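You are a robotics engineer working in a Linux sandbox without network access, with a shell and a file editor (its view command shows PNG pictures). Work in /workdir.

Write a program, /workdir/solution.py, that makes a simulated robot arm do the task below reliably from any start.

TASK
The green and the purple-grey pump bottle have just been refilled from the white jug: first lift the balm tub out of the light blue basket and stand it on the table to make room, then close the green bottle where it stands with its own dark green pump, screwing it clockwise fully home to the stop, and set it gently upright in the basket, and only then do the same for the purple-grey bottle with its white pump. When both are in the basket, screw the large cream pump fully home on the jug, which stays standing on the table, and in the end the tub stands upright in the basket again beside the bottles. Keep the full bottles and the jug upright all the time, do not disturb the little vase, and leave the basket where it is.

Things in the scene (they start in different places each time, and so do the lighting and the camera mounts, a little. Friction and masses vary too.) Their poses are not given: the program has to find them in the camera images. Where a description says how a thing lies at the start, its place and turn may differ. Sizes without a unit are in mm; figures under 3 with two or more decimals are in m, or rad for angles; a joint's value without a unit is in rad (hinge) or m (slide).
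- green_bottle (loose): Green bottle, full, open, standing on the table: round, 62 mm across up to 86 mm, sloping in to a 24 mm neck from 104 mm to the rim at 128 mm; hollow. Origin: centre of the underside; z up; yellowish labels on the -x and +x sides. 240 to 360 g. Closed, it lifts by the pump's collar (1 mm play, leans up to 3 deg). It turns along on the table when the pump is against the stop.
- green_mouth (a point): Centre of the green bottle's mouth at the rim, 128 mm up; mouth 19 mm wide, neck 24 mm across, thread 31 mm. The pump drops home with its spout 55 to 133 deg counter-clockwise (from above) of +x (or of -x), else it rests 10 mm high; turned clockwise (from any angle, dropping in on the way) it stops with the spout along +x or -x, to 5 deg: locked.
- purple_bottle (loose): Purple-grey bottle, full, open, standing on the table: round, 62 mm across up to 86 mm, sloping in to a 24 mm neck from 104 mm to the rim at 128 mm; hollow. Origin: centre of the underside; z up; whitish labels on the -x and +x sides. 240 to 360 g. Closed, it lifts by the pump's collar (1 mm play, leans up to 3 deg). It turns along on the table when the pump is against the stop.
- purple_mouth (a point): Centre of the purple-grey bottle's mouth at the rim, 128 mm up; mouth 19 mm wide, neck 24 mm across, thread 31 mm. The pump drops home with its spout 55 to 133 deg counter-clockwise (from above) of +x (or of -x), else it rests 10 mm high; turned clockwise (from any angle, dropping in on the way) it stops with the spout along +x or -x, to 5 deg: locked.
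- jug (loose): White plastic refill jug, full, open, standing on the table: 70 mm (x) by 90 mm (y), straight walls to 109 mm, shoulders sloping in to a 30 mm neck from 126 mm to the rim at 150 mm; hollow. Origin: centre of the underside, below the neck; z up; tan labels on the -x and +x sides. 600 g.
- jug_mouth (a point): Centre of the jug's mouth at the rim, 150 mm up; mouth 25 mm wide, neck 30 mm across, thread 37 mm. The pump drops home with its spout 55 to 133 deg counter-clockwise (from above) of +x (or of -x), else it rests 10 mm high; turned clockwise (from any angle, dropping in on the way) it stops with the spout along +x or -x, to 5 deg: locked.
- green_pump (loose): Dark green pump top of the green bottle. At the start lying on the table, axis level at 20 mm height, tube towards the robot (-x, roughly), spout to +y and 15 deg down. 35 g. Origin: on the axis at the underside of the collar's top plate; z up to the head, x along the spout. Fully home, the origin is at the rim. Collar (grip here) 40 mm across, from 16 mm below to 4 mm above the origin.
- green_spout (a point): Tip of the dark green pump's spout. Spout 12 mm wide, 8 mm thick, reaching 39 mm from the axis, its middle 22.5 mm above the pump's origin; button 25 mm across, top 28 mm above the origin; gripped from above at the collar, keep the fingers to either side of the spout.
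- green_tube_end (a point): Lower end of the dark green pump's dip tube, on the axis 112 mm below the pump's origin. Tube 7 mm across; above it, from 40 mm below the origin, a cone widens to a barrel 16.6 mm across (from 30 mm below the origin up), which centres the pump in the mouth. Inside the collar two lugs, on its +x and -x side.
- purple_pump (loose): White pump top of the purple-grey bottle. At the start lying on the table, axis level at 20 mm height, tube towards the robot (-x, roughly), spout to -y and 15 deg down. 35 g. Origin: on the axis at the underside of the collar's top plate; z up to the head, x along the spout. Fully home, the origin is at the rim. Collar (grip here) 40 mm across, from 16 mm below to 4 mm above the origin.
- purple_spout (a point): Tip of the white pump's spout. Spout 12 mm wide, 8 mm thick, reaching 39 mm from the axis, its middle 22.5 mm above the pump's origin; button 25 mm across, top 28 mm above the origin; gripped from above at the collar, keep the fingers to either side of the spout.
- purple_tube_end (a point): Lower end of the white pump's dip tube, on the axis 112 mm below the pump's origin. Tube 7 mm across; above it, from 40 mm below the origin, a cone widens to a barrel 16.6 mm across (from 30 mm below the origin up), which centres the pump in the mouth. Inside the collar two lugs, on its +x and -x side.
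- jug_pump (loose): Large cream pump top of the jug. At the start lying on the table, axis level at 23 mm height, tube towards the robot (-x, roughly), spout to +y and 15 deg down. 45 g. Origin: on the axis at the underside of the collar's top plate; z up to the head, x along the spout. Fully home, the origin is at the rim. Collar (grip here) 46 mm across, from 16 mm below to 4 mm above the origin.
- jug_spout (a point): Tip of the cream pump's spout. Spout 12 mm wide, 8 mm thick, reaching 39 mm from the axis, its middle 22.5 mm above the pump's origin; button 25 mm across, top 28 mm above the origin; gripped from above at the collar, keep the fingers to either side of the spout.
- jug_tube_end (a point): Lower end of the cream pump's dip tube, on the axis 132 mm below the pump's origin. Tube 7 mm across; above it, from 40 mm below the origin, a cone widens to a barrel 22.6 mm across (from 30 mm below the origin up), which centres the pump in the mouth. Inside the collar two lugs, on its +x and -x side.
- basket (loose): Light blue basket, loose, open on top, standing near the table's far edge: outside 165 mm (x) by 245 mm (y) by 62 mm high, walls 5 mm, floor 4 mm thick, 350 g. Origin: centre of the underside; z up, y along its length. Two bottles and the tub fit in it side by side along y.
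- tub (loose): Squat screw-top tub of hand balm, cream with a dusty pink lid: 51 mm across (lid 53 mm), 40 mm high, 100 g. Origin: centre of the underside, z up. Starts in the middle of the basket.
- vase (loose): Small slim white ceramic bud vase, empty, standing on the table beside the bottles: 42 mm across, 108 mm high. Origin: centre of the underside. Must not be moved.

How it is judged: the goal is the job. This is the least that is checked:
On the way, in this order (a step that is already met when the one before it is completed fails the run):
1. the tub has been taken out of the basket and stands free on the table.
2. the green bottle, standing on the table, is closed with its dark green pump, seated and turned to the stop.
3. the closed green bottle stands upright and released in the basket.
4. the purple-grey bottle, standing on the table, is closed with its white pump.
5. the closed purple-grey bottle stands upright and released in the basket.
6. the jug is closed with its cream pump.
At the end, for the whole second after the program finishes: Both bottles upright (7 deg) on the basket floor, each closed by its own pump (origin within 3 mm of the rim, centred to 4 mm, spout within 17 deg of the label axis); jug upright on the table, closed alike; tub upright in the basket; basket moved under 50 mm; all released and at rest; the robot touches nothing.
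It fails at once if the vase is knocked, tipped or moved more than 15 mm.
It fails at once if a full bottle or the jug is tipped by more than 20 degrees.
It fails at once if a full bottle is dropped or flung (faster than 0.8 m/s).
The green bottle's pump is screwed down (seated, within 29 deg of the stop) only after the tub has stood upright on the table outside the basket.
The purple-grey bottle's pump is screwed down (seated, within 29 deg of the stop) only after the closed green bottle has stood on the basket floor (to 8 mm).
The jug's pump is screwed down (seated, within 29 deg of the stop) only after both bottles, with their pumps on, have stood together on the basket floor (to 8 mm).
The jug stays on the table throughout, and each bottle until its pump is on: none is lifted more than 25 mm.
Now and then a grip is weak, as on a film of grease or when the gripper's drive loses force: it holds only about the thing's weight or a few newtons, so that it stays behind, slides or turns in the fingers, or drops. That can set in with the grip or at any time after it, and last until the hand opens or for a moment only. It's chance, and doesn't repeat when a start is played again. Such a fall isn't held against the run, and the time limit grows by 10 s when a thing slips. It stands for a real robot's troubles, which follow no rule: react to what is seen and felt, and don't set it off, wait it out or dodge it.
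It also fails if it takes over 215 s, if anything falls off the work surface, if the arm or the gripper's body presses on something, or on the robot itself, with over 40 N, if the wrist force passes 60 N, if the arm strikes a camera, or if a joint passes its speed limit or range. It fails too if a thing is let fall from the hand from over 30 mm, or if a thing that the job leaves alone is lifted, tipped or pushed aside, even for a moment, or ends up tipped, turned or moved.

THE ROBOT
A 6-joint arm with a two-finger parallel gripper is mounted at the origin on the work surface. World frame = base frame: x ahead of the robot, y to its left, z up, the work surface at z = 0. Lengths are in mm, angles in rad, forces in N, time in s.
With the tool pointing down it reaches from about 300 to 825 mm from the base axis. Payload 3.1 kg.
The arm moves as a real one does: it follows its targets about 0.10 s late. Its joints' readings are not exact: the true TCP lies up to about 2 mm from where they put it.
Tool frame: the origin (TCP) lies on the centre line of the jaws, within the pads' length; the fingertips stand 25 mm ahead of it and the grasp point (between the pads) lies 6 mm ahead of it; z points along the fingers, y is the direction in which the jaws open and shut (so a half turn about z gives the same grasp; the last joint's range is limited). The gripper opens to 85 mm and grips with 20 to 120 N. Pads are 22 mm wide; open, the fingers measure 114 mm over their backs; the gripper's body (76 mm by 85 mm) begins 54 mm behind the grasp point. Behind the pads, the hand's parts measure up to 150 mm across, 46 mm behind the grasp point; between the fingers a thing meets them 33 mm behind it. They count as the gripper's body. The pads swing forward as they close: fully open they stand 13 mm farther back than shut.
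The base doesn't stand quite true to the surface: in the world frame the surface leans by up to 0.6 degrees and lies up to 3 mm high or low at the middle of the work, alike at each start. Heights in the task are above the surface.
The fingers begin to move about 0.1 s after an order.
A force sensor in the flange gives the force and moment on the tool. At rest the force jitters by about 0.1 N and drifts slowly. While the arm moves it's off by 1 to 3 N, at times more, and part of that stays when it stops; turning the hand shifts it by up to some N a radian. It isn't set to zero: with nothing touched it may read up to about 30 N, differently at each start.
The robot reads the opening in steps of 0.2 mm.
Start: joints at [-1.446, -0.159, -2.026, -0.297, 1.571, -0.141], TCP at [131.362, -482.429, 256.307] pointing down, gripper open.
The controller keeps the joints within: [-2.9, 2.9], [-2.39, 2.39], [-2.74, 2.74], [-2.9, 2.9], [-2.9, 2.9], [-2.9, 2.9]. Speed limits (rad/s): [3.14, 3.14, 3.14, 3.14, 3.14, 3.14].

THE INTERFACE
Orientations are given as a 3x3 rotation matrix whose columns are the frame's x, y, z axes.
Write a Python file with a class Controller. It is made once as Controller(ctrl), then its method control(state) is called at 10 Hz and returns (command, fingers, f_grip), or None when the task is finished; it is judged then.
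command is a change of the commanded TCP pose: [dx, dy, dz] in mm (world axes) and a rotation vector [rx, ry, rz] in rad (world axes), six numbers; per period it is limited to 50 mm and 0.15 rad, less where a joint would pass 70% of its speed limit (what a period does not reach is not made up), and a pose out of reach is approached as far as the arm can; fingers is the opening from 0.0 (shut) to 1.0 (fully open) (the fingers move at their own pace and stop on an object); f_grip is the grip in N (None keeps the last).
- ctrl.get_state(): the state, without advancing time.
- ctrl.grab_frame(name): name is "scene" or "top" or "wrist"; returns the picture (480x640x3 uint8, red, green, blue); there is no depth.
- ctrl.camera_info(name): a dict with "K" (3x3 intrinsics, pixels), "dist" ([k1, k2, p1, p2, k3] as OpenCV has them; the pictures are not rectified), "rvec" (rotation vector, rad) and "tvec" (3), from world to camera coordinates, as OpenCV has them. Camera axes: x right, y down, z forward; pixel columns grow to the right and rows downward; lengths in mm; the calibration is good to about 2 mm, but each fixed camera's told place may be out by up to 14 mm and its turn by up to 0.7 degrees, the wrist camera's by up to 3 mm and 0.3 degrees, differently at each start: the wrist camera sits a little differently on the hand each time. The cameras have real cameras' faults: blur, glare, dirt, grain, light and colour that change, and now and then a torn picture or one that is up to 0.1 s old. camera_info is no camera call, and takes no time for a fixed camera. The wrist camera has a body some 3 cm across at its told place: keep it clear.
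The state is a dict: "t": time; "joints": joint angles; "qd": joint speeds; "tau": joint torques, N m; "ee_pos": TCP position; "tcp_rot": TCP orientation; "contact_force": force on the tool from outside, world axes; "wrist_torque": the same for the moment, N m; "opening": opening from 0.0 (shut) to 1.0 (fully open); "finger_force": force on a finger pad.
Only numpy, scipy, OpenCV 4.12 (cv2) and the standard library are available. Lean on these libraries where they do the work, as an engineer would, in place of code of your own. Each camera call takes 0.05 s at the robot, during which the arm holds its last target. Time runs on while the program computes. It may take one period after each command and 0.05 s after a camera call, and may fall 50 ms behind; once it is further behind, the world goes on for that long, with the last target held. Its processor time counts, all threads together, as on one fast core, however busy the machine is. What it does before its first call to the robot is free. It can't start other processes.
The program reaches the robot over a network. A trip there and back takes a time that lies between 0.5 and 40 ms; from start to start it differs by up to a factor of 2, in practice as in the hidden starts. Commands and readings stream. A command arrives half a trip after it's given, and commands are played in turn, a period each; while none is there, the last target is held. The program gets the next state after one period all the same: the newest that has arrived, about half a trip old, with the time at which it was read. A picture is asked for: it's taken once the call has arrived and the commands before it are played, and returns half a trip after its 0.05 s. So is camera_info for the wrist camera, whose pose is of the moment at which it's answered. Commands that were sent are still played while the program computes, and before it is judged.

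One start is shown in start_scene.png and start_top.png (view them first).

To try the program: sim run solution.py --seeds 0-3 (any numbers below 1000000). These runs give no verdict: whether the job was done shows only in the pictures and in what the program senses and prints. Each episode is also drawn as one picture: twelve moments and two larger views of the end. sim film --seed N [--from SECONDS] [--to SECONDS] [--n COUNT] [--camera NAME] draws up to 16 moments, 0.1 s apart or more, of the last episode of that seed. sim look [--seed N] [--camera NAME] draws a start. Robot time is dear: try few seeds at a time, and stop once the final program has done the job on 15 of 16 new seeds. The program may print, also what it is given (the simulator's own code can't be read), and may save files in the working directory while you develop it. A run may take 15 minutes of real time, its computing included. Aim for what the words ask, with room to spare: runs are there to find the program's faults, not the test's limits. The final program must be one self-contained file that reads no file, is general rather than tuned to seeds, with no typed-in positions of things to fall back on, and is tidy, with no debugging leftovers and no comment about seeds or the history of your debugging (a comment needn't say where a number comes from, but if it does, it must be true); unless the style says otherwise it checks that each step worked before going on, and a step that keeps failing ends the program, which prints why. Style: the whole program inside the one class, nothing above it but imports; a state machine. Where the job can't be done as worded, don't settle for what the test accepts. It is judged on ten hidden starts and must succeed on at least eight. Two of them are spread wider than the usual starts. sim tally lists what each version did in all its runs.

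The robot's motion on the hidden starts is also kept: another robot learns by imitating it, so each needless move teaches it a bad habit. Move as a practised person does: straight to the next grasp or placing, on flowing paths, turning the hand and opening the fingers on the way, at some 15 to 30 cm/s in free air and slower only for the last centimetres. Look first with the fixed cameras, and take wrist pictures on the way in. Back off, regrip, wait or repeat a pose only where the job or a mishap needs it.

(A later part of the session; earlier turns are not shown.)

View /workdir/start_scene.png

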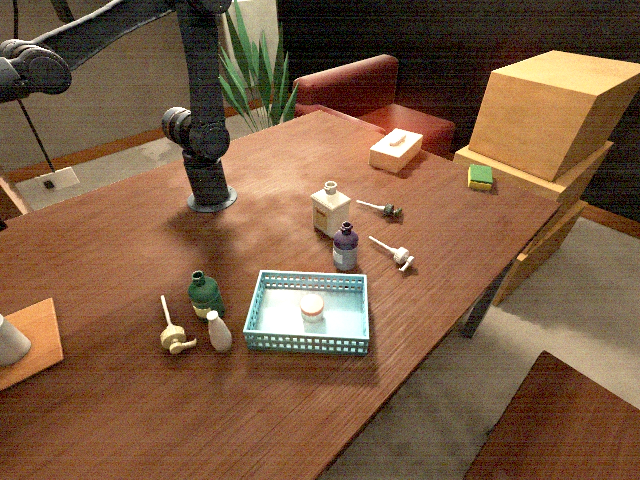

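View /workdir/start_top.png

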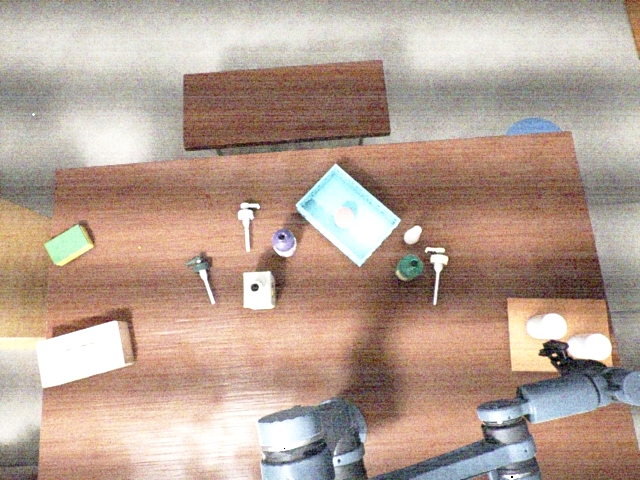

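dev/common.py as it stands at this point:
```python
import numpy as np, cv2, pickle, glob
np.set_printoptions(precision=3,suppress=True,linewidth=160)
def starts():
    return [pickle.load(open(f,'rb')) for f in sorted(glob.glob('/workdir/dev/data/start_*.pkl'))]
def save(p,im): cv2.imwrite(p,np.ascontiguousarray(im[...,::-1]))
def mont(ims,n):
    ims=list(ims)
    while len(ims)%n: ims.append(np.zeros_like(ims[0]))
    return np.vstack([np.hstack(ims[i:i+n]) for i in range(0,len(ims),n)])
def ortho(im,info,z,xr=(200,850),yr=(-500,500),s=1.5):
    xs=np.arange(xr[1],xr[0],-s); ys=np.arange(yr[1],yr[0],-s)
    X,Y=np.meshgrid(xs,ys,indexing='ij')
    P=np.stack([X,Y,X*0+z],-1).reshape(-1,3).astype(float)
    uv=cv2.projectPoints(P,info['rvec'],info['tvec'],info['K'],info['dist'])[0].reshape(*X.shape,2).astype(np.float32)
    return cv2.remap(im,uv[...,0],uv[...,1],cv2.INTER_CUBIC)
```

```bash
cd /workdir; cat > solution.py <<'E'
from itertools import product
from types import SimpleNamespace

import cv2
import numpy as np
from scipy.spatial.transform import Rotation


class Controller:
    """Closes two pump bottles and a jug, and packs the bottles and a tub into a basket.

    A state machine: each state is a generator that yields one target pose per period and
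    returns the name of the next state. A pose is (x, y, z, pitch, side, spin): the TCP's
    place and the three wrist angles. Lengths are in mm, angles in rad, forces in N.
    """

    PERIOD = 0.1
    JOBS = ("tub_out", "green", "purple", "jug", "tub_in")
    TRIES = 4

    # The arm, and the surface in its frame (z = a + b x + c y, measured by touching it).
    SHOULDER, OFFSET, UPPER_ARM, FOREARM, WRIST, TOOL = 234.23, 70.29, 338.05, 356.35, 207.65, 207.51
    START_POSE = (131.362, -482.429, 256.307, 0.0, 0.0, -0.141)
    TABLE = (-0.2, -0.00357, -0.00375)
    STROKE, SPIN_LIMIT, GRIP = 85.0, 2.82, 25.0
    UP, FLAT, FLIP = np.array([0.0, 0.0, 1.0]), np.eye(3)[:2], np.diag([1.0, -1.0, -1.0])

    # Speeds in mm/s and rad/s.
    FAST, NEAR, SLOW, CREEP = 270.0, 130.0, 45.0, 10.0
    TURN_RATE, JOINT_RATE = 1.25, 1.7

    # Weights on log red, green and blue that make a surface stand out from what lies behind it.
    INKS = {
        "white": (-0.4, 0.5, 0.6), "cream": (-1.2, 1.1, 0.25), "green": (-0.8, 1.0, -0.4),
        "purple": (0.0, -1.2, 1.0), "grey": (-1.0, 0.0, 1.0), "cyan": (-1.0, 0.5, 0.5),
        "pink": (1.0, -0.7, -0.3), "moss": (-1.0, 0.7, 0.0), "dark": (-0.6, -0.3, 0.0),
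        "light": (0.4, 0.4, 0.2),
    }

    def __init__(self, ctrl):
        cv2.setNumThreads(1)
        self.ctrl = ctrl
        self.things = self._catalogue()
        self.lenses = {}
        self.mount = None
        self.jobs = list(self.JOBS)
        self.failures = {}
        self.held = None
        self.width = self.STROKE
        self.now = self.pose = self.sent = None
        self.state = "survey"
        self.running = self._state_survey()

    def control(self, state):
        self.now = state
        if self.pose is None:
            self.pose = self._poses(state["ee_pos"], state["tcp_rot"])[0]
            if np.linalg.norm(self.pose[:3] - self.START_POSE[:3]) < 15:
                self.pose = np.array(self.START_POSE)  # the arm starts a little below its first target
            self.sent = self.pose
        while self.state != "done":
            try:
                self.pose = next(self.running)
            except StopIteration as finished:
                self.state = finished.value
                if self.state != "done":
                    self.running = getattr(self, "_state_" + self.state)()
                continue
            before, after = self._rotations([self.sent, self.pose])
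            command = np.r_[self.pose[:3] - self.sent[:3], Rotation.from_matrix(after @ before.T).as_rotvec()]
            self.sent = self.pose
            return command, self.width / self.STROKE, self.GRIP
        return None

    # ------------------------------------------------------------------ states

    def _next_job(self):
        self.jobs.pop(0)
        if not self.jobs:
            return "finish"
        return "pick_tub" if self.jobs[0].startswith("tub") else "pick_pump"

    def _give_up(self, why):
        print(f"Stopped in {self.state} ({self.jobs[0]}): {why}")
        return "done"

    def _retry(self, state, why):
        key = self.jobs[0], self.state
        self.failures[key] = self.failures.get(key, 0) + 1
        if self.failures[key] >= self.TRIES:
            return self._give_up(f"{why}, {self.TRIES} times")
        print(f"{self.now['t']:.1f} s, {self.state} ({self.jobs[0]}): {why}; trying again")
        return state

    def _state_survey(self):
        """Find everything with the fixed cameras, and calibrate the wrist camera on the pads."""
        self._calibrate_wrist()
        missing = self._survey()
        yield self.pose
        return self._retry("survey", f"cannot find the {missing}") if missing else "overview"

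    def _state_overview(self):
        """On the way to the basket, measure the three mouths with the wrist camera."""
        vessels = [self.things[name] for name in ("green", "purple", "jug")]
        yield from self._travel([(self._viewpoint(vessels), self.FAST)])
        yield from self._look(vessels, 34)
        return "pick_tub"

    def _state_pick_tub(self):
        tub = self.things["tub"]
        self.width = 72.0
        grasp = self._tub_grasp(tub.pos, tub.floor)
        hover = self._shifted(grasp, self.UP * (190 if tub.floor else 110))
        yield from self._travel([(hover, self.FAST)])
        if not (yield from self._look([tub], 20)):
            return self._retry("pick_tub", "cannot see the tub")
        grasp = self._tub_grasp(tub.pos, tub.floor)
        yield from self._follow([(self._shifted(grasp, self.UP * 45), self.FAST), (grasp, self.NEAR)])
        if not (yield from self._grasp(tub, 53.0)):
            return self._retry("pick_tub", "the fingers missed the tub")
        return "place_tub"

    def _state_place_tub(self):
        tub = self.things["tub"]
        spot, floor = (self._parking_spot(), 0.0) if self.jobs[0] == "tub_out" else (tub.berth, 4.0)
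        goal = self._tub_grasp(spot, floor)
        yield from self._travel(self._descent(goal), lift=25)
        yield from self._set_down(goal, floor, 68.0)
        return self._next_job()

    def _state_pick_pump(self):
        vessel, pump = self._pair()
        self.width = 2 * pump.collar + 20
        plan = self._plan_pump(vessel, pump)
        if plan is None:
            return self._give_up("no room to reach the pump")
        yield from self._travel([(self._backed(plan.grasp, 105), self.FAST)])
        if not (yield from self._look([pump], 22)):
            return self._retry("pick_pump", "cannot see the pump")
        grasp = self._pump_grasp(pump, plan.tilt)
        yield from self._follow([(self._backed(grasp, 35), self.FAST), (grasp, self.NEAR)])
        if not (yield from self._grasp(pump, 2 * pump.collar)):
            return self._retry("pick_pump", "the fingers missed the pump")
        pump.heading = plan.heading
        return "insert"

    def _state_insert(self):
        vessel, pump = self._pair()
        above = lambda height: self._pump_over(vessel, pump.heading, height)[0]
        yield from self._travel([(above(pump.tube + 32), self.FAST), (above(pump.tube + 14), self.NEAR)], lift=25)
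        yield from self._settle()
        self._wrist_view()
        if (yield from self._follow([(above(pump.tube - 8), self.SLOW), (above(45), self.NEAR), (above(14), self.SLOW * 1.5), (above(0.5), self.CREEP)], self._pushing(7.0))):
            pass
        height = self._held_frame()[1][2] - self._mouth(vessel)[2]
        if height > 16:
            return self._give_up(f"blocked at {height}")
        vessel.proud = 10.0 if height > 5 else 0.0
        self.held = None
        pump.pos, pump.yaw, pump.on = vessel.pos, pump.heading, vessel
        yield from self._open(self.STROKE)
        return "regrip"

    def _state_regrip(self):
        vessel, pump = self._pair()
        grasp = self._top_grasp(vessel, pump.yaw, vessel.proud, self._turn_needed(vessel, pump.yaw))
        yield from self._follow([(self._backed(self.pose, 45), self.NEAR), (self._shifted(grasp, self.UP * 50), self.FAST)])
        yield from self._settle()
        self._wrist_view()
        yield from self._follow([(grasp, self.NEAR * 0.7)])
        yield from self._settle()
        self.unloaded = self._force()
        if not (yield from self._grasp(pump, 2 * pump.collar)):
            return self._retry("regrip", "the fingers missed the collar")
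        return "screw"

    def _state_screw(self):
        vessel, pump = self._pair()
        home = self._mouth(vessel)[2] + 6.5
        pose = self.pose.copy()
        turned = 0.0
        while turned < np.radians(170) and pose[5] < self.SPIN_LIMIT:
            seated = self.now["ee_pos"][2] < home + 2.5
            rate = 0.9 if seated else 0.6
            press = self._force()[2] - self.unloaded[2]
            pose = pose + (0, 0, np.clip(0.06 * (press - 3) if press > 1.5 or seated else -1.2, -1.2, 0.6), 0, 0, rate * self.PERIOD)
            pose[2] = max(pose[2], home - 1.0)
            turned += rate * self.PERIOD * seated
            yield pose
        yield from self._settle()
        self._wrist_view()
        vessel.proud = 0.0
        pump.yaw = self._heading(self._held_frame()[0])
        if vessel.kind == "jug":
            self.held = None
            yield from self._open(2 * pump.collar + 16)
            return self._next_job()
        vessel.yaw = pump.yaw
        self._hold(vessel)
        return "stow"

    def _state_stow(self):
        bottle, pump = self._pair()
        goal = self._bottle_goal(bottle)
        yield from self._travel(self._descent(goal), lift=25)
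        yield from self._set_down(goal, 4.0, 56.0)
        pump.pos, pump.yaw = bottle.pos, bottle.yaw
        return self._next_job()

    def _state_finish(self):
        yield from self._follow([(self._shifted(self.pose, self.UP * 150), self.FAST * 0.7)])
        yield from self._settle()
        self._wrist_view()
        return "done"

    def _pair(self):
        return self.things[self.jobs[0]], self.things[self.jobs[0] + "_pump"]

    # ------------------------------------------------------------------ moving and gripping

    def _force(self):
        return np.array(self.now["contact_force"])

    def _gap(self):
        return self.now["opening"] * self.STROKE

    def _pushing(self, limit):
        """A guard that trips once something pushes the tool up."""
        rest = self._force()[2]
        return lambda: self._force()[2] - rest > limit

    def _follow(self, legs, guard=None):
        """Move through (pose, speed) legs with rounded corners; True if the guard stopped the move."""
        for pose in self._trajectory(self.pose, legs):
            yield pose
            if guard and guard():
                return True
        return False

    def _travel(self, legs, lift=0.0, guard=None):
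        """Go to the first leg's pose along a free route, then follow the other legs."""
        return (yield from self._follow(self._route(legs[0][0], lift) + legs[1:], guard))

    def _settle(self):
        yield self.pose
        for _ in range(5):
            yield self.pose
            if np.abs(self.now["qd"]).max() < 0.04:
                return

    def _open(self, width):
        self.width = width
        for _ in range(12):
            yield self.pose
            if self._gap() > width - 6:
                return

    def _grasp(self, thing, size):
        """Close the fingers; True if they stop at the thing's size."""
        before, self.width = self.width, 0.0
        for k in range(15):
            gap = self._gap()
            yield self.pose
            if k > 1 and abs(self._gap() - gap) < 0.5 and gap < before - 2:
                break
        if abs(self._gap() - size) > 4:
            yield from self._open(before)
            return False
        self._hold(thing)
        return True

    def _hold(self, thing):
        rot, pos = self._frame(thing)
        tool = self._rotations([self.pose])[0]
        self.held = SimpleNamespace(thing=thing, rot=tool.T @ rot, pos=tool.T @ (pos - self.pose[:3]), gap=self._gap())

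    def _held_frame(self):
        tool = self.now["tcp_rot"]
        return tool @ self.held.rot, self.now["ee_pos"] + tool @ self.held.pos

    def _descent(self, goal):
        return [(self._shifted(goal, self.UP * 30), self.FAST), (self._shifted(goal, self.UP * 3), self.SLOW * 1.5)]

    def _set_down(self, goal, floor, width):
        yield from self._follow([(self._shifted(goal, -self.UP * 1.5), self.CREEP)], self._pushing(2.0))
        thing = self.held.thing
        rot, pos = self._held_frame()
        thing.pos, thing.yaw, thing.floor = pos[:2], self._heading(rot), floor
        self.held = None
        yield from self._open(width)

    # ------------------------------------------------------------------ kinematics

    @staticmethod
    def _turn(axis, angle):
        return Rotation.from_rotvec(np.multiply.outer(angle, np.asarray(axis, float))).as_matrix()

    @staticmethod
    def _heading(rot):
        return np.arctan2(rot[1, 0], rot[0, 0])

    def _rotations(self, poses):
        poses = np.asarray(poses)
        wrist = Rotation.from_euler("YXZ", poses[:, 3:] * (1, 1, -1)).as_matrix() @ self.FLIP
        aside = (self.OFFSET + self.TOOL * wrist[:, 1, 2]) / np.hypot(poses[:, 0], poses[:, 1])
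        return self._turn(self.UP, np.arctan2(poses[:, 1], poses[:, 0]) - np.arcsin(np.clip(aside, -1, 1))) @ wrist

    def _swing(self, centres):
        """The base joint's angle for given wrist centres."""
        aside = self.OFFSET / np.maximum(np.hypot(centres[:, 0], centres[:, 1]), self.OFFSET)
        return np.arctan2(centres[:, 1], centres[:, 0]) - np.arcsin(aside)

    def _poses(self, places, rots):
        rots = np.reshape(rots, (-1, 3, 3))
        places = np.broadcast_to(places, (len(rots), 3))
        wrist = self._turn(self.UP, -self._swing(places - self.TOOL * rots[:, :, 2])) @ rots @ self.FLIP
        return np.c_[places, Rotation.from_matrix(wrist).as_euler("YXZ") * (1, 1, -1)]

    def _arm(self, poses):
        """Tool rotations, joint angles, the fourth joint's place, and whether each pose is within reach."""
        rots = self._rotations(poses)
        centres = poses[:, :3] - self.TOOL * rots[:, :, 2]
        swing, pitch = self._swing(centres), poses[:, 3]
        link = np.c_[np.cos(swing) * np.cos(pitch), np.sin(swing) * np.cos(pitch), -np.sin(pitch)]
        fourth = centres - self.WRIST * link
        out, up = fourth[:, 0] * np.cos(swing) + fourth[:, 1] * np.sin(swing), fourth[:, 2] - self.SHOULDER
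        cosine = (out ** 2 + up ** 2 - self.UPPER_ARM ** 2 - self.FOREARM ** 2) / (2 * self.UPPER_ARM * self.FOREARM)
        bend = np.arccos(np.clip(cosine, -1, 1))
        lean = np.arctan2(out, up) - np.arctan2(self.FOREARM * np.sin(bend), self.UPPER_ARM + self.FOREARM * np.cos(bend))
        joints = np.c_[swing, lean, -bend, pitch + np.pi / 2 - lean - bend, poses[:, 4] + np.pi / 2, poses[:, 5]]
        fine = ((bend > 0.35) & (bend < 2.62) & (out > 70) & (np.abs(joints[:, 3]) < 2.3)
                & (np.abs(poses[:, 4]) < 1.25) & (np.abs(poses[:, 5]) <= self.SPIN_LIMIT + 0.04))
        return rots, joints, fourth, fine

    def _shifted(self, pose, shift):
        moved = self._poses(pose[:3] + shift, self._rotations([pose]))[0]
        moved[5] = np.clip(moved[5], -self.SPIN_LIMIT - 0.03, self.SPIN_LIMIT + 0.03)
        return moved

    def _backed(self, pose, distance):
        return self._shifted(pose, -distance * self._rotations([pose])[0][:, 2])

    def _downward(self, headings):
        """Tool rotations that point straight down, with the camera's side towards the headings."""
        return self._turn(self.UP, headings) @ self.FLIP

    def _trajectory(self, start, legs):
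        knots = np.vstack([start] + [pose for pose, _ in legs])
        share = np.linspace(0, len(legs), 8 * len(legs) + 1)
        path = np.column_stack([np.interp(share, np.arange(len(knots)), column) for column in knots.T])
        rots, joints, _, _ = self._arm(path)
        turns = Rotation.from_matrix(rots[1:] @ rots[:-1].transpose(0, 2, 1)).magnitude()
        spans = np.max([np.linalg.norm(np.diff(path[:, :3], axis=0), axis=1) / np.repeat([s for _, s in legs], 8),
                        turns / self.TURN_RATE, np.abs(np.diff(joints, axis=0)).max(1) / self.JOINT_RATE], axis=0)
        times = np.r_[0, np.cumsum(spans + 1e-6)]
        kernel = np.array([1, 2, 3, 2, 1]) / 9 if max(s for _, s in legs) > self.CREEP else np.ones(1)
        ticks = np.arange(2 - len(kernel), np.ceil(times[-1] / self.PERIOD) + len(kernel)) * self.PERIOD
        return np.column_stack([np.convolve(np.interp(ticks, times, column), kernel, "valid") for column in path.T])

    # ------------------------------------------------------------------ clearance and routes

    def _blocks(self, thing):
        """A thing as upright prisms: (x, y, yaw, half length, half width, corner radius, top)."""
        if thing.kind == "pump" and thing.on:
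            top = thing.on.floor + thing.on.rim + thing.on.proud + 28
            shapes = [(0, 0, 0, 0, thing.collar, top - 24), (0, 0, 0, 0, 13, top), (20, 0, 14, 0, 7, top)]
        elif thing.kind == "pump":
            shapes = [(-6, 0, 10, thing.collar, 0, 2 * thing.collar), (18, 13 * thing.side, 10, 26, 0, thing.collar + 13),
                      (-thing.tube / 2, 0, thing.tube / 2 - 5, 0, 7, thing.collar + 6)]
        else:
            shapes = [shape[:5] + (shape[5] + thing.floor,) for shape in thing.shapes]
        (x, y), c, s = thing.pos, np.cos(thing.yaw), np.sin(thing.yaw)
        return [(x + c * u - s * v, y + s * u + c * v, thing.yaw, a, b, radius + thing.doubt, top + self._table(x, y))
                for u, v, a, b, radius, top in shapes]

    def _obstacles(self, ignore=()):
        ignore = list(ignore) + ([self.held.thing] if self.held else [])
        blocks = [(0, 0, 0, 0, 0, 55, 290)]  # the robot's own base
        for thing in self.things.values():
            if not any(thing is other or thing.on is other for other in ignore):
                blocks += self._blocks(thing)
        return np.array(blocks, np.float32)

    @staticmethod
    def _distances(points, blocks):
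        x, y, yaw, a, b, radius, top = blocks.T
        dx, dy, dz = (points[..., k, None].astype(np.float32) - at for k, at in enumerate((x, y, top)))
        u, v = np.abs(np.cos(yaw) * dx + np.sin(yaw) * dy) - a, np.abs(np.cos(yaw) * dy - np.sin(yaw) * dx) - b
        side = np.sqrt(np.maximum(u, 0) ** 2 + np.maximum(v, 0) ** 2) - radius
        return (np.sqrt(np.maximum(side, 0) ** 2 + np.maximum(dz, 0) ** 2) + np.minimum(np.maximum(side, dz), 0)).min(-1)

    @staticmethod
    def _fingertips(gap):
        """How far the fingertips stand ahead of the TCP; they swing back as they open."""
        return 25 - 57.15 * (0.9947 - np.sqrt(1 - (gap / 114.3 - 0.103) ** 2))

    def _hand(self, gap):
        """The hand as balls (x, y, z, radius) in the tool frame; the first four are the fingertips."""
        tip, half = self._fingertips(gap), gap / 2
        balls = [(x, s * (half + 6), tip - 6, 7) for x in (-5, 5) for s in (-1, 1)]
        for s in (-1, 1):
            balls += [(0, s * (half + 5), tip - 25, 12), (0, s * (half + 9), tip - 45, 15),
                      (0, s * (46 + 0.14 * gap), -52, 17), (0, s * (42 + 0.14 * gap), -76, 18),
                      (16, s * 20, -68, 23), (-16, s * 20, -68, 23)]
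        balls += [(0, 0, z, 44) for z in (-98, -130, -165)] + [(0, 0, -208, 50), (0, 0, -250, 45), (69, -11, -118, 24)]
        return np.array(balls, float)

    def _clearance(self, poses, gap, blocks, load=None):
        """The least distance of the arm, the hand and its load to the blocks; very low if out of reach."""
        poses = np.reshape(poses, (-1, 6))
        rots, _, fourth, fine = self._arm(poses)
        balls = self._hand(gap)
        own = len(balls)
        if load:
            balls = np.vstack([balls, np.c_[load.thing.balls[:, :3] @ load.rot.T + load.pos, load.thing.balls[:, 3]]])
        points = poses[:, None, :3] + balls[:, :3] @ rots.transpose(0, 2, 1)
        centres = poses[:, :3] - self.TOOL * rots[:, :, 2]
        points = np.concatenate([points, (centres + fourth)[:, None] / 2, fourth[:, None]], axis=1)
        radii = np.r_[balls[:, 3], 45, 58]
        over_table = points[..., 2] - self._table(points[..., 0], points[..., 1]) - radii
        over_table[:, :6] = over_table[:, 10:11] = np.inf
        over_table[:, own:-2] += 12
        return np.where(fine, np.minimum(self._distances(points, blocks) - radii, over_table + 4).min(1), -1000.0)

    def _route(self, goal, lift):
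        """The shortest legs to the goal that keep clear: up, across and down, each only as far as needed."""
        gap = self.held.gap if self.held else max(self.width, self._gap())
        blocks = self._obstacles()
        legs = [(self._shifted(self.pose, self.UP * lift), self.NEAR * 0.7)] if lift else []
        start = legs[0][0] if legs else self.pose
        levels = (0, 100, 140, 180, 220, 260, 300, 340)
        rises = [sorted({max(level - end[2], 0) for level in levels}) for end in (start, goal)]
        across = np.linalg.norm(goal[:2] - start[:2])
        options = sorted(product(*rises), key=lambda r: r[0] + r[1] + np.hypot(across, goal[2] + r[1] - start[2] - r[0]))
        ends = self._clearance([start, goal], gap, blocks, self.held)
        best = (-np.inf,)
        for first, second in options:
            way = [(start + np.r_[0, 0, first, 0, 0, 0], self.FAST), (goal + np.r_[0, 0, second, 0, 0, 0], self.FAST), (goal, self.FAST)]
            path = self._trajectory(start, way)
            path = np.vstack([path, (path[1:] + path[:-1]) / 2])
            wanted = np.min([np.full(len(path), 22.0)] + [room - 3 + 0.1 * np.linalg.norm(path[:, :2] - end[:2], axis=1)
                                                          for end, room in zip((start, goal), ends)], axis=0)
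            spare = (self._clearance(path, gap, blocks, self.held) - wanted).min()
            if spare > best[0]:
                best = spare, way
            if spare >= 0:
                break
        return legs + best[1]

    def _best(self, poses, room, enough, extra=0.0):
        """The pose with enough room that takes the least turning of the wrist."""
        turning = np.linalg.norm(poses[:, 3:] - self.pose[3:], axis=1)
        return poses[np.argmin(turning + 0.25 * np.maximum(enough - room, 0) + extra)]

    # ------------------------------------------------------------------ choosing grasps and places

    def _table(self, x, y):
        return self.TABLE[0] + self.TABLE[1] * x + self.TABLE[2] * y

    def _mouth(self, vessel):
        return self._frame(vessel)[1] + self.UP * vessel.rim

    def _viewpoint(self, things):
        """The lowest pose near the way to the tub from which the wrist camera sees the things whole."""
        points = np.array([self._frame(t)[1] + (dx, dy, z) for t in things
                           for dx, dy, z in product((-45, 45), (-45, 45), (0, t.rim))])
        middle = points.mean(0)
        places = np.array(list(product(middle[0] + np.arange(-120, 41, 20), middle[1] + np.arange(-120, 121, 30), np.arange(240, 521, 20))))
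        best = (np.inf,)
        for heading in np.radians([-40, -20, 0, 20, 40]):
            rot = self._downward(heading)
            pixels = self._pixels(self._wrist_camera(np.zeros(3), rot), points - places[:, None])
            unseen = np.maximum(np.maximum(-pixels, pixels - (640, 300)), 0).max((1, 2))
            poses = self._poses(places, np.broadcast_to(rot, (len(places), 3, 3)))
            cost = (np.linalg.norm(places - self.pose[:3], axis=1) + np.linalg.norm(places - self._frame(self.things["tub"])[1], axis=1)
                    + places[:, 2] + 20 * unseen + 1e4 * ~self._arm(poses)[3])
            best = min(best, (cost.min(), poses[cost.argmin()]), key=lambda option: option[0])
        return best[1]

    def _tub_options(self, spot, floor):
        tub = self.things["tub"]
        place = np.r_[spot, self._table(*spot) + floor + 41]
        poses = self._poses(place, self._downward(np.radians(np.arange(0, 360, 10))))
        return poses, self._clearance(poses, 72.0, self._obstacles([tub]))

    def _tub_grasp(self, spot, floor):
        return self._best(*self._tub_options(spot, floor), 14)

    def _parking_spot(self):
        """A free spot for the tub near the basket, out of the hand's way to the pumps."""
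        tub, basket = self.things["tub"], self.things["basket"]
        spots = np.array(list(product(np.arange(340, basket.pos[0] + 20, 15), np.arange(-380, 381, 15))))
        room = self._distances(np.c_[spots, np.zeros(len(spots))], self._obstacles())
        for pump in (self.things[name + "_pump"] for name in ("green", "purple", "jug")):
            behind = pump.pos + 45 * np.array([np.cos(pump.yaw), np.sin(pump.yaw)])
            room = np.minimum(room, np.linalg.norm(spots - behind, axis=1) - 60)
        cost = (3 * np.linalg.norm(spots - basket.pos, axis=1) / 2 + np.linalg.norm(spots - self.things["green_pump"].pos, axis=1) / 2
                + 40 * np.maximum(72 - room, 0))
        ranked = spots[np.argsort(cost)[:40]]
        return next((spot for spot in ranked if (self._tub_options(spot, 0.0)[1] > 22).sum() >= 10), ranked[0])

    def _plan_berths(self):
        """Stagger the bottles at one end of the basket, and leave the roomier end to the tub."""
        basket = self.things["basket"]
        axes = self._turn(self.UP, basket.yaw)[:2, :2]
        green, purple, tub = (self.things[name] for name in ("green", "purple", "tub"))
        others = self._obstacles([green, purple, tub, basket])
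        best = (np.inf,)
        for flip in product((-1, 1), repeat=2):
            berths = basket.pos + np.array([(-31, -72), (31, -21), (-10, 73)]) * flip @ axes.T
            bottles = [(x, y, 0, 0, 0, 40, 160) for x, y in berths[:2]]
            poses = self._tub_options(berths[2], 4.0)[0]
            room = self._clearance(poses, 68.0, np.vstack([others, bottles, self._blocks(basket)]).astype(np.float32))
            cost = 30 * max(14 - np.sort(room)[-2], 0) + sum(np.linalg.norm(b - t.pos) for b, t in zip(berths, (green, purple, tub)))
            best = min(best, (cost, berths), key=lambda option: option[0])
        green.berth, purple.berth, tub.berth = best[1]

    def _bottle_goal(self, bottle):
        """Where the hand sets a bottle down, with the spout clear of the other berths."""
        if bottle.berth is None:
            self._plan_berths()
        rots = self._downward(np.radians(np.arange(0, 360, 10)))
        poses = self._poses(np.r_[bottle.berth, self._table(*bottle.berth) + 4] - rots @ self.held.pos, rots)
        spouts = bottle.berth + 39 * (rots @ self.held.rot)[:, :2, 0]
        room = self._clearance(poses, 58.0, self._obstacles())
        for other in (self.things[name] for name in ("green", "purple", "tub") if name != bottle.name):
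            room = np.minimum(room, np.linalg.norm(spouts - other.berth, axis=1) - (60 if other.kind == "tub" else 42))
        return self._best(poses, room, 16)

    def _pump_grasp(self, pump, tilt):
        """The collar gripped from the side, the hand leaning over the pump's head by the tilt."""
        rot, pos = self._frame(pump)
        tool = self._turn(self.UP, pump.yaw) @ self._turn((0, 1, 0), tilt) @ self.FLIP
        beyond = min((pump.collar - 4.5 - 11 * np.sin(tilt)) / np.cos(tilt), 13.0)
        return self._poses(pos - 6 * rot[:, 2] - (self._fingertips(2 * pump.collar) - beyond) * tool[:, 2], tool)[0]

    def _pump_over(self, vessel, headings, height, load=None):
        """Poses that hold the pump upright, its origin at a height over the mouth, its spout at the headings."""
        load = load or self.held
        tools = self._turn(self.UP, np.atleast_1d(headings)) @ load.rot.T
        return self._poses(self._mouth(vessel) + self.UP * height - tools @ load.pos, tools)

    def _turn_needed(self, vessel, heading):
        """How far a pump set in with its spout at the heading may have to be turned."""
        return np.radians(250 if vessel.proud else 145)

    def _top_options(self, vessel, heading, proud):
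        """Grips from above with the spout between the fingers, and how far each is off the spout's line."""
        skews = np.radians([0, -12, 12, -22, 22] * 2)
        rots = self._downward(heading + skews + np.repeat([0, np.pi], 5))
        return self._poses(self._mouth(vessel) + self.UP * (proud + 6.5), rots), np.abs(skews)

    def _top_grasp(self, vessel, heading, proud, turn):
        poses, skews = self._top_options(vessel, heading, proud)
        room = self._clearance(poses, self.STROKE, self._obstacles([vessel]))
        return self._best(poses, room, 10, 2 * skews + 6 * np.maximum(poses[:, 5] + turn - self.SPIN_LIMIT, 0))

    def _plan_pump(self, vessel, pump):
        """Choose the hand's tilt on the lying pump, and the side from which it is set into the vessel."""
        headings = np.radians(np.arange(0, 360, 10))
        around_pump, around_vessel = self._obstacles([pump]), self._obstacles([pump, vessel])
        rot, pos = self._frame(pump)
        spins = self._poses(self._mouth(vessel), self._downward(headings))[:, 5]
        shortfall = np.maximum((spins + self.SPIN_LIMIT + 0.35) % np.pi - 0.7 + np.radians(250) - 2 * self.SPIN_LIMIT, 0)
        best = None
        for tilt in np.radians([36, 44, 28, 20]):
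            grasp = self._pump_grasp(pump, tilt)
            tool = self._rotations([grasp])[0]
            load = SimpleNamespace(thing=pump, rot=tool.T @ rot, pos=tool.T @ (pos - grasp[:3]))
            at_pump = self._clearance([self._backed(grasp, d) for d in (0, 25, 60, 105)], 2 * pump.collar + 20, around_pump).min()
            low, high = (self._pump_over(vessel, headings, height, load) for height in (0, pump.tube + 32))
            at_vessel = np.minimum(self._clearance(low, self.STROKE, around_vessel), self._clearance(high, 46.0, around_vessel))
            cost = (np.linalg.norm(high[:, 3:] - grasp[3:], axis=1) + 2 * shortfall + 8 * abs(tilt - np.radians(36))
                    + 0.4 * max(12 - at_pump, 0) + 0.3 * np.maximum(18 - at_vessel, 0))
            k = cost.argmin()
            if min(at_pump, at_vessel[k]) > -4 and (best is None or cost[k] < best.cost):
                best = SimpleNamespace(cost=cost[k], tilt=tilt, grasp=grasp, heading=headings[k], room=(at_pump, at_vessel[k]))
        return best

    # ------------------------------------------------------------------ models of the things

    @staticmethod
    def _lathe(*profile):
        a = np.linspace(0, 2 * np.pi, 32, endpoint=False)
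        return np.vstack([np.c_[r * np.cos(a), r * np.sin(a), np.full(len(a), z)] for z, r in profile])

    @staticmethod
    def _box(xs, ys, zs):
        return np.array(list(product(xs, ys, zs)), float)

    def _catalogue(self):
        """Each thing: convex parts and flat marks for the cameras, prisms and balls for keeping clear."""
        lathe, box, things = self._lathe, self._box, {}

        def add(name, kind, parts, marks=(), **more):
            things[name] = SimpleNamespace(name=name, kind=kind, parts=parts, marks=marks, pos=None, yaw=0.0, floor=0.0,
                                           on=None, berth=None, proud=0.0, doubt=0.0, seen_from=np.inf, **more)

        def can(radius, levels):
            foot = [((radius - 7) * np.cos(a), (radius - 7) * np.sin(a), 7, 8) for a in np.arange(10) * np.pi / 5]
            return np.array(foot + [(0, 0, z, radius) for z in levels])

        add("basket", "basket", [(box((-82.5, 82.5), (-122.5, 122.5), (0, 62)), "cyan")],
            shapes=[(s * 80, 0, 0, 120, 2.5, 62) for s in (-1, 1)] + [(0, s * 120, 80, 0, 2.5, 62) for s in (-1, 1)])
        add("tub", "tub", [], [(lathe((40, 26)), "pink")], shapes=[(0, 0, 0, 0, 26.5, 40)], balls=can(26.5, [27]))
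        for name, body in (("green", "green"), ("purple", "grey")):
            add(name, "bottle", [(lathe((1, 30), (4, 31), (70, 31)), body), (lathe((70, 31), (86, 31), (96, 24), (104, 12)), name),
                                 (lathe((104, 12), (128, 12)), name)], [(lathe((128, 9.5)), "dark")], rim=128.0,
                shapes=[(0, 0, 0, 0, 31, 97), (0, 0, 0, 0, 16, 128)], balls=np.vstack([can(31, [31, 55, 78]), [(32, 0, 150, 9)]]))
        add("jug", "jug", [(np.vstack([box((-34, 34), (-44, 44), (0,)), box((-35, 35), (-45, 45), (109,)), lathe((126, 15))]), "cream"),
                           (lathe((126, 15), (150, 15)), "cream")], [(lathe((150, 12.5)), "dark")], rim=150.0,
            shapes=[(0, 0, 33, 43, 2, 114), (0, 0, 0, 0, 30, 124), (0, 0, 0, 0, 19, 150)])
        for name, ink, collar, barrel, tube, side in (("green", "moss", 20.0, 8.3, 112.0, 1), ("jug", "white", 23.0, 11.3, 132.0, 1),
                                                      ("purple", "white", 20.0, 8.3, 112.0, -1)):
            add(name + "_pump", "pump",
                [(lathe((-tube, 3.5), (-40, 3.5)), "white"), (lathe((-40, 3.5), (-30, barrel), (-16, barrel)), "white"),
                 (lathe((-16, collar), (4, collar)), ink), (lathe((4, 5), (19, 5)), None),
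                 (lathe((18, 12.5), (28, 12.5)), ink), (box((0, 39), (-5, 5), (18.5, 26.5)), ink)],
                collar=collar, tube=tube, side=side, heading=0.0,
                balls=np.array([(0, 0, z, 6) for z in np.linspace(4 - tube, -35, 5)] + [(0, 0, -6, collar), (32, 0, 22, 9)]))
        add("vase", "vase", [(lathe((0, 14), (15, 20), (32, 21), (55, 18), (96, 9)), "white"), (lathe((96, 9), (108, 10)), "white")],
            shapes=[(0, 0, 0, 0, 24, 75), (0, 0, 0, 0, 17, 112)])
        things["tub"].floor = 4.0
        return things

    def _frame(self, thing, pos=None, yaw=None):
        """A thing's rotation and origin, where it is believed to be or at a trial place."""
        x, y = thing.pos if pos is None else pos
        rot, z = self._turn(self.UP, thing.yaw if yaw is None else yaw), self._table(x, y) + thing.floor
        if thing.on:
            z += thing.on.floor + thing.on.rim + thing.on.proud
        elif thing.kind == "pump":
            rot = rot @ self._turn((0, 1, 0), np.pi / 2) @ self._turn(self.UP, thing.side * np.radians(75))
            z += thing.collar
        return rot, np.array([x, y, z])

    # ------------------------------------------------------------------ pictures and outline matching

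    def _picture(self, name, count):
        """A rectified picture in log colours; the median of three rids it of grain and tears."""
        frames = [self.ctrl.grab_frame(name) for _ in range(count)]
        if count == 3:
            a, b, c = frames
            frames = [np.maximum(np.minimum(a, b), np.minimum(np.maximum(a, b), c))]
        image = cv2.remap(frames[0], *self.lenses[name], cv2.INTER_LINEAR, borderMode=cv2.BORDER_REPLICATE)
        return cv2.LUT(image, np.log(np.arange(256, dtype=np.float32) + 40))

    def _camera(self, name):
        info = self.ctrl.camera_info(name)
        matrix, rot = np.asarray(info["K"], float), Rotation.from_rotvec(np.ravel(info["rvec"])).as_matrix()
        self.lenses[name] = cv2.initUndistortRectifyMap(matrix, np.asarray(info["dist"], float), None, matrix, (640, 480), cv2.CV_16SC2)
        return SimpleNamespace(lens=matrix @ rot, eye=-rot.T @ np.ravel(info["tvec"]), edges={})

    def _wrist_camera(self, place, rot):
        return SimpleNamespace(lens=self.mount.lens @ rot.T, eye=place + rot @ self.mount.eye, edges={})

    def _wrist_view(self):
        picture = self._picture("wrist", 1)
        state = self.ctrl.get_state()
        view = self._wrist_camera(state["ee_pos"], state["tcp_rot"])
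        view.picture = picture
        return view

    @staticmethod
    def _pixels(view, points):
        rays = (points - view.eye) @ view.lens.T
        return rays[..., :2] / np.maximum(rays[..., 2:], 1.0)

    def _edges(self, view, ink, blur):
        """The ink's gradient, scaled to nearly unit length wherever it stands out from its surroundings."""
        if (ink, blur) not in view.edges:
            tone = cv2.GaussianBlur(cv2.transform(view.picture, np.float32([self.INKS[ink]])), (0, 0), blur)
            gx, gy = cv2.Sobel(tone, -1, 1, 0, scale=0.125), cv2.Sobel(tone, -1, 0, 1, scale=0.125)
            size = cv2.magnitude(gx, gy)
            size = cv2.magnitude(size, 1.5 * cv2.blur(size, (41, 41)) + 0.012 / blur)
            view.edges[ink, blur] = cv2.merge([gx / size, gy / size])
        return view.edges[ink, blur]

    def _outline(self, view, thing, rot, pos, count):
        """Points on a thing's silhouette and marks, as (ink, world points, inward image directions)."""
        hulls = []
        for solid, group in ((True, thing.parts), (False, thing.marks)):
            for corners, ink in group:
                world = corners @ rot.T + pos
                pixels = self._pixels(view, world)
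                order = cv2.convexHull(pixels.astype(np.float32), returnPoints=False)[:, 0]
                order = np.append(order, order[0])
                along = np.diff(pixels[order], axis=0)
                length = np.hypot(*along.T) + 1e-9
                hulls.append(SimpleNamespace(solid=solid, ink=ink, world=world[order], pixels=pixels[order[:-1]],
                                             inward=along[:, ::-1] * (-1, 1) / length[:, None], run=np.append(0, np.cumsum(length))))
        spacing = sum(hull.run[-1] for hull in hulls if hull.ink) / count
        groups = {}
        for hull in (hull for hull in hulls if hull.ink):
            step = min(spacing if hull.solid or not thing.parts else spacing / 2, hull.run[-1])
            at = np.arange(step / 2, hull.run[-1], step)
            edge = np.searchsorted(hull.run, at) - 1
            share = ((at - hull.run[edge]) / np.diff(hull.run)[edge])[:, None]
            points = hull.world[edge] * (1 - share) + hull.world[edge + 1] * share
            outside = self._pixels(view, points) - 0.7 * hull.inward[edge]
            keep = np.ones(len(at), bool)
            for other in hulls:
                if hull.solid and other.solid and other is not hull:
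                    keep &= (outside @ other.inward.T - (other.pixels * other.inward).sum(1)).min(1) < 0
            if keep.any():
                groups.setdefault(hull.ink, []).append(np.c_[points, hull.inward[edge]][keep])
        return [(ink, *np.hsplit(np.vstack(rows), [3])) for ink, rows in groups.items()]

    def _match(self, view, outline, shifts, blur):
        """How well the picture's edges agree with the outline (1 is perfect), for each shift of it."""
        moved = (shifts @ view.lens.T).astype(np.float32)
        total = 0.0
        for ink, points, inward in outline:
            rays = ((points - view.eye) @ view.lens.T).astype(np.float32)
            u, v, w = (rays[:, k, None] + moved[:, k] for k in range(3))
            slope = cv2.remap(self._edges(view, ink, blur), u / w, v / w, cv2.INTER_LINEAR)
            along = inward.T.astype(np.float32) @ slope.reshape(len(points), -1)
            total = total + along[0, ::2] + along[1, 1::2]
        return total / sum(len(points) for _, points, _ in outline)

    def _search(self, view, thing, rot, pos, plane, reach, step, turns, blur):
        """The best (score, shift, turn) of a thing that slides and turns a little in a plane."""
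        ticks = np.arange(-round(reach / step), round(reach / step) + 1) * step
        shifts = (ticks[:, None, None] * plane[0] + ticks[None, :, None] * plane[1]).reshape(-1, 3)
        outline = self._outline(view, thing, rot, pos, 110)
        best = (-np.inf,)
        for angle, turn in zip(turns, self._turn(np.cross(*plane), np.asarray(turns, float))):
            scores = self._match(view, [(ink, (points - pos) @ turn.T + pos, inward) for ink, points, inward in outline], shifts, blur)
            best = max(best, (float(scores.max()), shifts[scores.argmax()], angle), key=lambda fit: fit[0])
        return best

    # ------------------------------------------------------------------ finding things

    def _calibrate_wrist(self):
        """Correct the wrist camera's told place by where it sees the edges of the open pads."""
        told, state = self._camera("wrist"), self.ctrl.get_state()
        tool = state["tcp_rot"]
        view = SimpleNamespace(lens=told.lens @ tool, eye=tool.T @ (told.eye - state["ee_pos"]), edges={}, picture=self._picture("wrist", 3))
        outline = []
        for side, (a, b, count) in product((-1, 1), (((8, 42.5, 10), (-7, 42.5, 10), 12), ((-11.2, 42.5, 6), (-11.2, 42.5, -9), 12),
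                                                     ((10.4, 44, 8), (10.4, 48, 8), 6))):
            points = np.linspace(a, b, count) * (1, side, 1)
            first, last, inside = self._pixels(view, np.array([points[0], points[-1], (0, 45 * side, 0)]))
            across = (last - first)[::-1] * (-1, 1) / np.linalg.norm(last - first)
            outline.append(("dark", points, np.tile(across * np.sign(across @ (inside - first)), (count, 1))))
        shift = np.zeros(3)
        for reach, blur in ((4.2, 2.0), (1.2, 1.0)):
            shifts = shift + np.array(list(product(np.linspace(-reach, reach, 13), repeat=3)))
            scores = self._match(view, outline, shifts, blur)
            shift = shifts[scores.argmax()]
        self.mount = SimpleNamespace(lens=view.lens, eye=view.eye - shift * (scores.max() > 0.45))

    def _sweep(self, view, thing, xs, ys, yaws):
        """A thing's match at every yaw and place of a grid on the table."""
        scores = np.empty((len(yaws), len(xs), len(ys)), np.float32)
        for strip in np.array_split(np.arange(len(ys)), int(np.ceil(np.ptp(ys) / 370))):
            centre = np.array([xs.mean(), ys[strip].mean()])
            shifts = np.stack(np.meshgrid(xs - centre[0], ys[strip] - centre[1], [0.0], indexing="ij"), -1).reshape(-1, 3)
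            for k, yaw in enumerate(yaws):
                outline = self._outline(view, thing, *self._frame(thing, centre, yaw), 48)
                scores[k][:, strip] = self._match(view, outline, shifts, 1.7).reshape(len(xs), -1)
        return scores

    def _candidates(self, views, thing, xs, ys, yaws, count, slack):
        """The best places for a thing, on which the two fixed cameras agree to within the slack."""
        cell = xs[1] - xs[0]
        maps = [self._sweep(view, thing, xs, ys, yaws) for view in views]
        kernel = np.ones((2 * round(slack / cell) + 1,) * 2, np.uint8)
        total = np.max([own + [cv2.dilate(layer, kernel) for layer in other] for own, other in (maps, maps[::-1])], axis=0)
        turns = np.linspace(-0.8, 0.8, 7) * (yaws[1] - yaws[0]) if len(yaws) > 1 else [0.0]
        found = []
        for _ in range(count):
            k, i, j = np.unravel_index(total.argmax(), total.shape)
            total[:, np.hypot(xs[:, None] - xs[i], ys - ys[j]) < 45] = -1
            place = np.array([xs[i], ys[j]])
            fits = [self._search(view, thing, *self._frame(thing, place, yaws[k]), self.FLAT, slack + cell, 2.0, turns, 1.0) for view in views]
            weights = np.array([max(fit[0], 0.01) ** 4 for fit in fits]) * (4, 1)
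            shift, turn = (np.average([fit[n] for fit in fits], axis=0, weights=weights) for n in (1, 2))
            found.append(SimpleNamespace(score=fits[0][0] + fits[1][0], pos=place + shift[:2], yaw=yaws[k] + turn,
                                         errors=[shift - fit[1] for fit in fits]))
        return sorted(found, key=lambda candidate: -candidate.score)

    def _fixed_views(self):
        views = [self._camera(name) for name in ("top", "scene")]
        for view, name in zip(views, ("top", "scene")):
            view.picture = self._picture(name, 3)
        return views

    def _survey(self):
        """Locate all things with the fixed cameras; returns the name of one that was not found."""
        views, things = self._fixed_views(), self.things
        xs, ys = np.arange(300.0, 730, 7), np.arange(-545.0, 546, 7)
        basket = self._candidates(views, things["basket"], np.arange(500.0, 820, 8), np.arange(-240.0, 241, 8), np.radians(np.arange(0, 180, 7.5)), 1, 40)
        green = self._candidates(views, things["green"], xs, ys, [0.0], 1, 40)
        for k, view in enumerate(views):
            view.eye = view.eye + (basket[0].errors[k] + 2 * green[0].errors[k]) / 3
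        found = {"basket": basket, "green": green}
        found["tub"] = self._candidates(views, things["tub"], *(basket[0].pos[:, None] + np.arange(-92, 93, 4)), [0.0], 1, 12)
        for name in ("purple", "jug", "green_pump", "jug_pump", "purple_pump", "vase"):
            yaws = {"pump": np.arange(-55, 56, 10), "jug": np.arange(0, 180, 15)}.get(things[name].kind, [0])
            found[name] = self._candidates(views, things[name], xs, ys, np.radians(yaws), 3, 21)
        light = [pair for pair in product(found["jug_pump"], found["purple_pump"]) if np.linalg.norm(pair[0].pos - pair[1].pos) > 50]
        found["jug_pump"], found["purple_pump"] = ([one] for one in max(light, key=lambda pair: pair[0].score + pair[1].score))
        taken = []
        for name, candidates in found.items():
            free = [c for c in candidates if name == "tub" or not taken or self._distances(np.r_[c.pos, 0], np.array(taken)) > 12]
            if not free or free[0].score < 0.7:
                return name
            things[name].pos, things[name].yaw, things[name].score = free[0].pos, free[0].yaw, free[0].score
            taken += self._blocks(things[name])
        return None

    def _refine(self, view, thing, reach):
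        """Fit a thing in a wrist picture, coarsely and then finely; returns (score, place, yaw)."""
        pos, yaw = thing.pos, thing.yaw
        turning = thing.kind in ("pump", "jug", "basket")
        for span, step, angle, blur in ((reach, 2.0, 9.0, 2.5), (2.5, 0.5, 2.25, 1.0)):
            turns = np.radians(np.linspace(-angle, angle, 7)) if turning else [0.0]
            score, shift, turn = self._search(view, thing, *self._frame(thing, pos, yaw), self.FLAT, span, step, turns, blur)
            pos, yaw = pos + shift[:2], yaw + turn
        return score, pos, yaw

    def _in_sight(self, view, thing):
        """The share of a thing that lies in the part of the wrist picture that the hand leaves free."""
        rot, pos = self._frame(thing)
        pixels = self._pixels(view, np.vstack([corners for corners, _ in list(thing.parts) + list(thing.marks)]) @ rot.T + pos)
        return np.mean(np.all((pixels > 0) & (pixels < (640, 310)), axis=1))

    def _look(self, wanted, reach):
        """Measure the wanted things with the wrist camera, and any others it now sees better than before."""
        yield from self._settle()
        view = self._wrist_view()
        moves, seen = [], True
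        for thing in wanted + [t for t in self.things.values() if not any(t is w for w in wanted)]:
            needed = any(thing is w for w in wanted)
            distance = np.linalg.norm(self._frame(thing)[1] - view.eye)
            if not needed and (thing.on or distance > 0.85 * thing.seen_from or self._in_sight(view, thing) < (0.7 if thing.kind == "basket" else 0.95)):
                continue
            score, pos, yaw = self._refine(view, thing, reach if needed or thing.seen_from == np.inf else 6)
            if score < (0.35 if needed else 0.5):
                seen = seen and not needed
                continue
            if thing.seen_from == np.inf:
                moves.append((thing.pos, pos - thing.pos))
                for other in self.things.values():
                    if len(moves) == 1 and other.seen_from == np.inf and other is not thing and not any(t.seen_from < np.inf for t in self.things.values()):
                        other.pos = other.pos + moves[0][1]
            thing.pos, thing.yaw, thing.seen_from = pos, yaw, distance
        return seen
E
cat > dev/harness.py <<'E'


_Base = Controller
import pickle, time, traceback
class _Tap:
    def __init__(s, c, log): s.c, s.log = c, log
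    def get_state(s): return s.c.get_state()
    def camera_info(s, n):
        i = s.c.camera_info(n); s.log['info'][n] = i; return i
    def grab_frame(s, n):
        f = s.c.grab_frame(n); o = s.owner
        import copy
        s.log['pics'].append(dict(name=n, im=f, st=s.c.get_state(), state=o.state, job=o.jobs[0] if o.jobs else '', held=None if o.held is None else dict(name=o.held.thing.name, rot=o.held.rot, pos=o.held.pos),
              things={k: {a: (getattr(t, a).name if a == 'on' and t.on else getattr(t, a)) for a in ('pos', 'yaw', 'floor', 'proud', 'on')} for k, t in o.things.items()}))
        return f
class Controller(_Base):
    def __init__(s, ctrl):
        s.L = dict(rows=[], pics=[], info={}); tap = _Tap(ctrl, s.L); tap.owner = s
        super().__init__(tap); s.last = None
    def _refine(s, view, thing, reach):
        r = super()._refine(view, thing, reach)
        if VERB: print('    fit %s %.2f d=%s %.1f' % (thing.name, r[0], (r[1] - thing.pos).round(1), np.degrees(r[2] - thing.yaw)))
        return r
    def _plan_pump(s, v, p):
        r = super()._plan_pump(v, p)
        if r and VERB: print('    plan tilt %.0f head %.0f room %s' % (np.degrees(r.tilt), np.degrees(r.heading), np.round(r.room)))
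        return r
    def control(s, st):
        t0 = time.process_time()
        try: out = super().control(st)
        except Exception:
            print(traceback.format_exc()); out = None
        s.L['rows'].append(dict(st=st, pose=s.pose.copy(), state=s.state, job=s.jobs[0] if s.jobs else '', width=s.width, cpu=time.process_time() - t0))
        if s.state != s.last and VERB: print('%.1f %s' % (st['t'], s.state))
        s.last = s.state
        if out is None:
            s.L['mount'] = s.mount
            f = '/workdir/dev/runs/%d.pkl' % time.time_ns()
            if not s.jobs or True:
                s.L['end'] = [s.ctrl.c.grab_frame(n) for n in ('scene', 'top', 'wrist')]
            pickle.dump(s.L, open(f, 'wb')); print('END %.1f jobs left %s log %s' % (st['t'], s.jobs, f))
        return out
E
cat > dev/go.sh <<'E'
#!/bin/bash
cd /workdir; mkdir -p dev/runs
(cat solution.py; echo "VERB=${2:-1}"; cat dev/harness.py) > dev/logged.py
sim run dev/logged.py --seeds $1 > dev/last.txt 2>&1
python3 - <<'P'
import re,os
s=None
for l in open('/workdir/dev/last.txt'):
    m=re.match(r'seed (\d+):',l)
    if m: s=m.group(1)
    m=re.search(r'log (/workdir/dev/runs/\d+.pkl)',l)
    if m and os.path.exists(m.group(1)): os.replace(m.group(1),'/workdir/dev/runs/s%s.pkl'%s)
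P
cat dev/last.txt
E
chmod +x dev/go.sh
cat > dev/t5.py <<'E'
# offline: survey + planning on saved starts
import sys; sys.path.insert(0,'/workdir')
from common import *
from solution import Controller
import time
class Fake:
    def __init__(s,d): s.d=d; s.k={}
    def get_state(s): return s.d['state']
    def camera_info(s,n): return s.d[n+'_info']
    def grab_frame(s,n): s.k[n]=s.k.get(n,-1)+1; return s.d[n][s.k[n]%len(s.d[n])]
if __name__=='__main__':
  W=[]
  for i,d in enumerate(starts()):
    c=Controller(Fake(d)); t0=time.process_time(); c.control(d['state']); t1=time.process_time()
    s='%d %.1fs '%(i,t1-t0)+' '.join('%.2f'%t.score for t in c.things.values())
    vp=c._viewpoint([c.things[n] for n in('green','purple','jug')]); s+=' vp %s'%vp[:3].round()
    c.things['tub'].pos=c._parking_spot();c.things['tub'].floor=0; s+=' park %s'%c.things['tub'].pos
    for n in('green','purple','jug'):
        p=c._plan_pump(c.things[n],c.things[n+'_pump']); s+=' | %s'%(p and '%.0f %.0f %s'%(np.degrees(p.tilt),np.degrees(p.heading),np.round(p.room)))
    print(s,'%.2f'%(time.process_time()-t1)); W.append({k:(t.pos,t.yaw) for k,t in c.things.items()})
  pickle.dump(W,open('data/worlds.pkl','wb'))
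E
cd dev; OMP_NUM_THREADS=1 python3 t5.py
```

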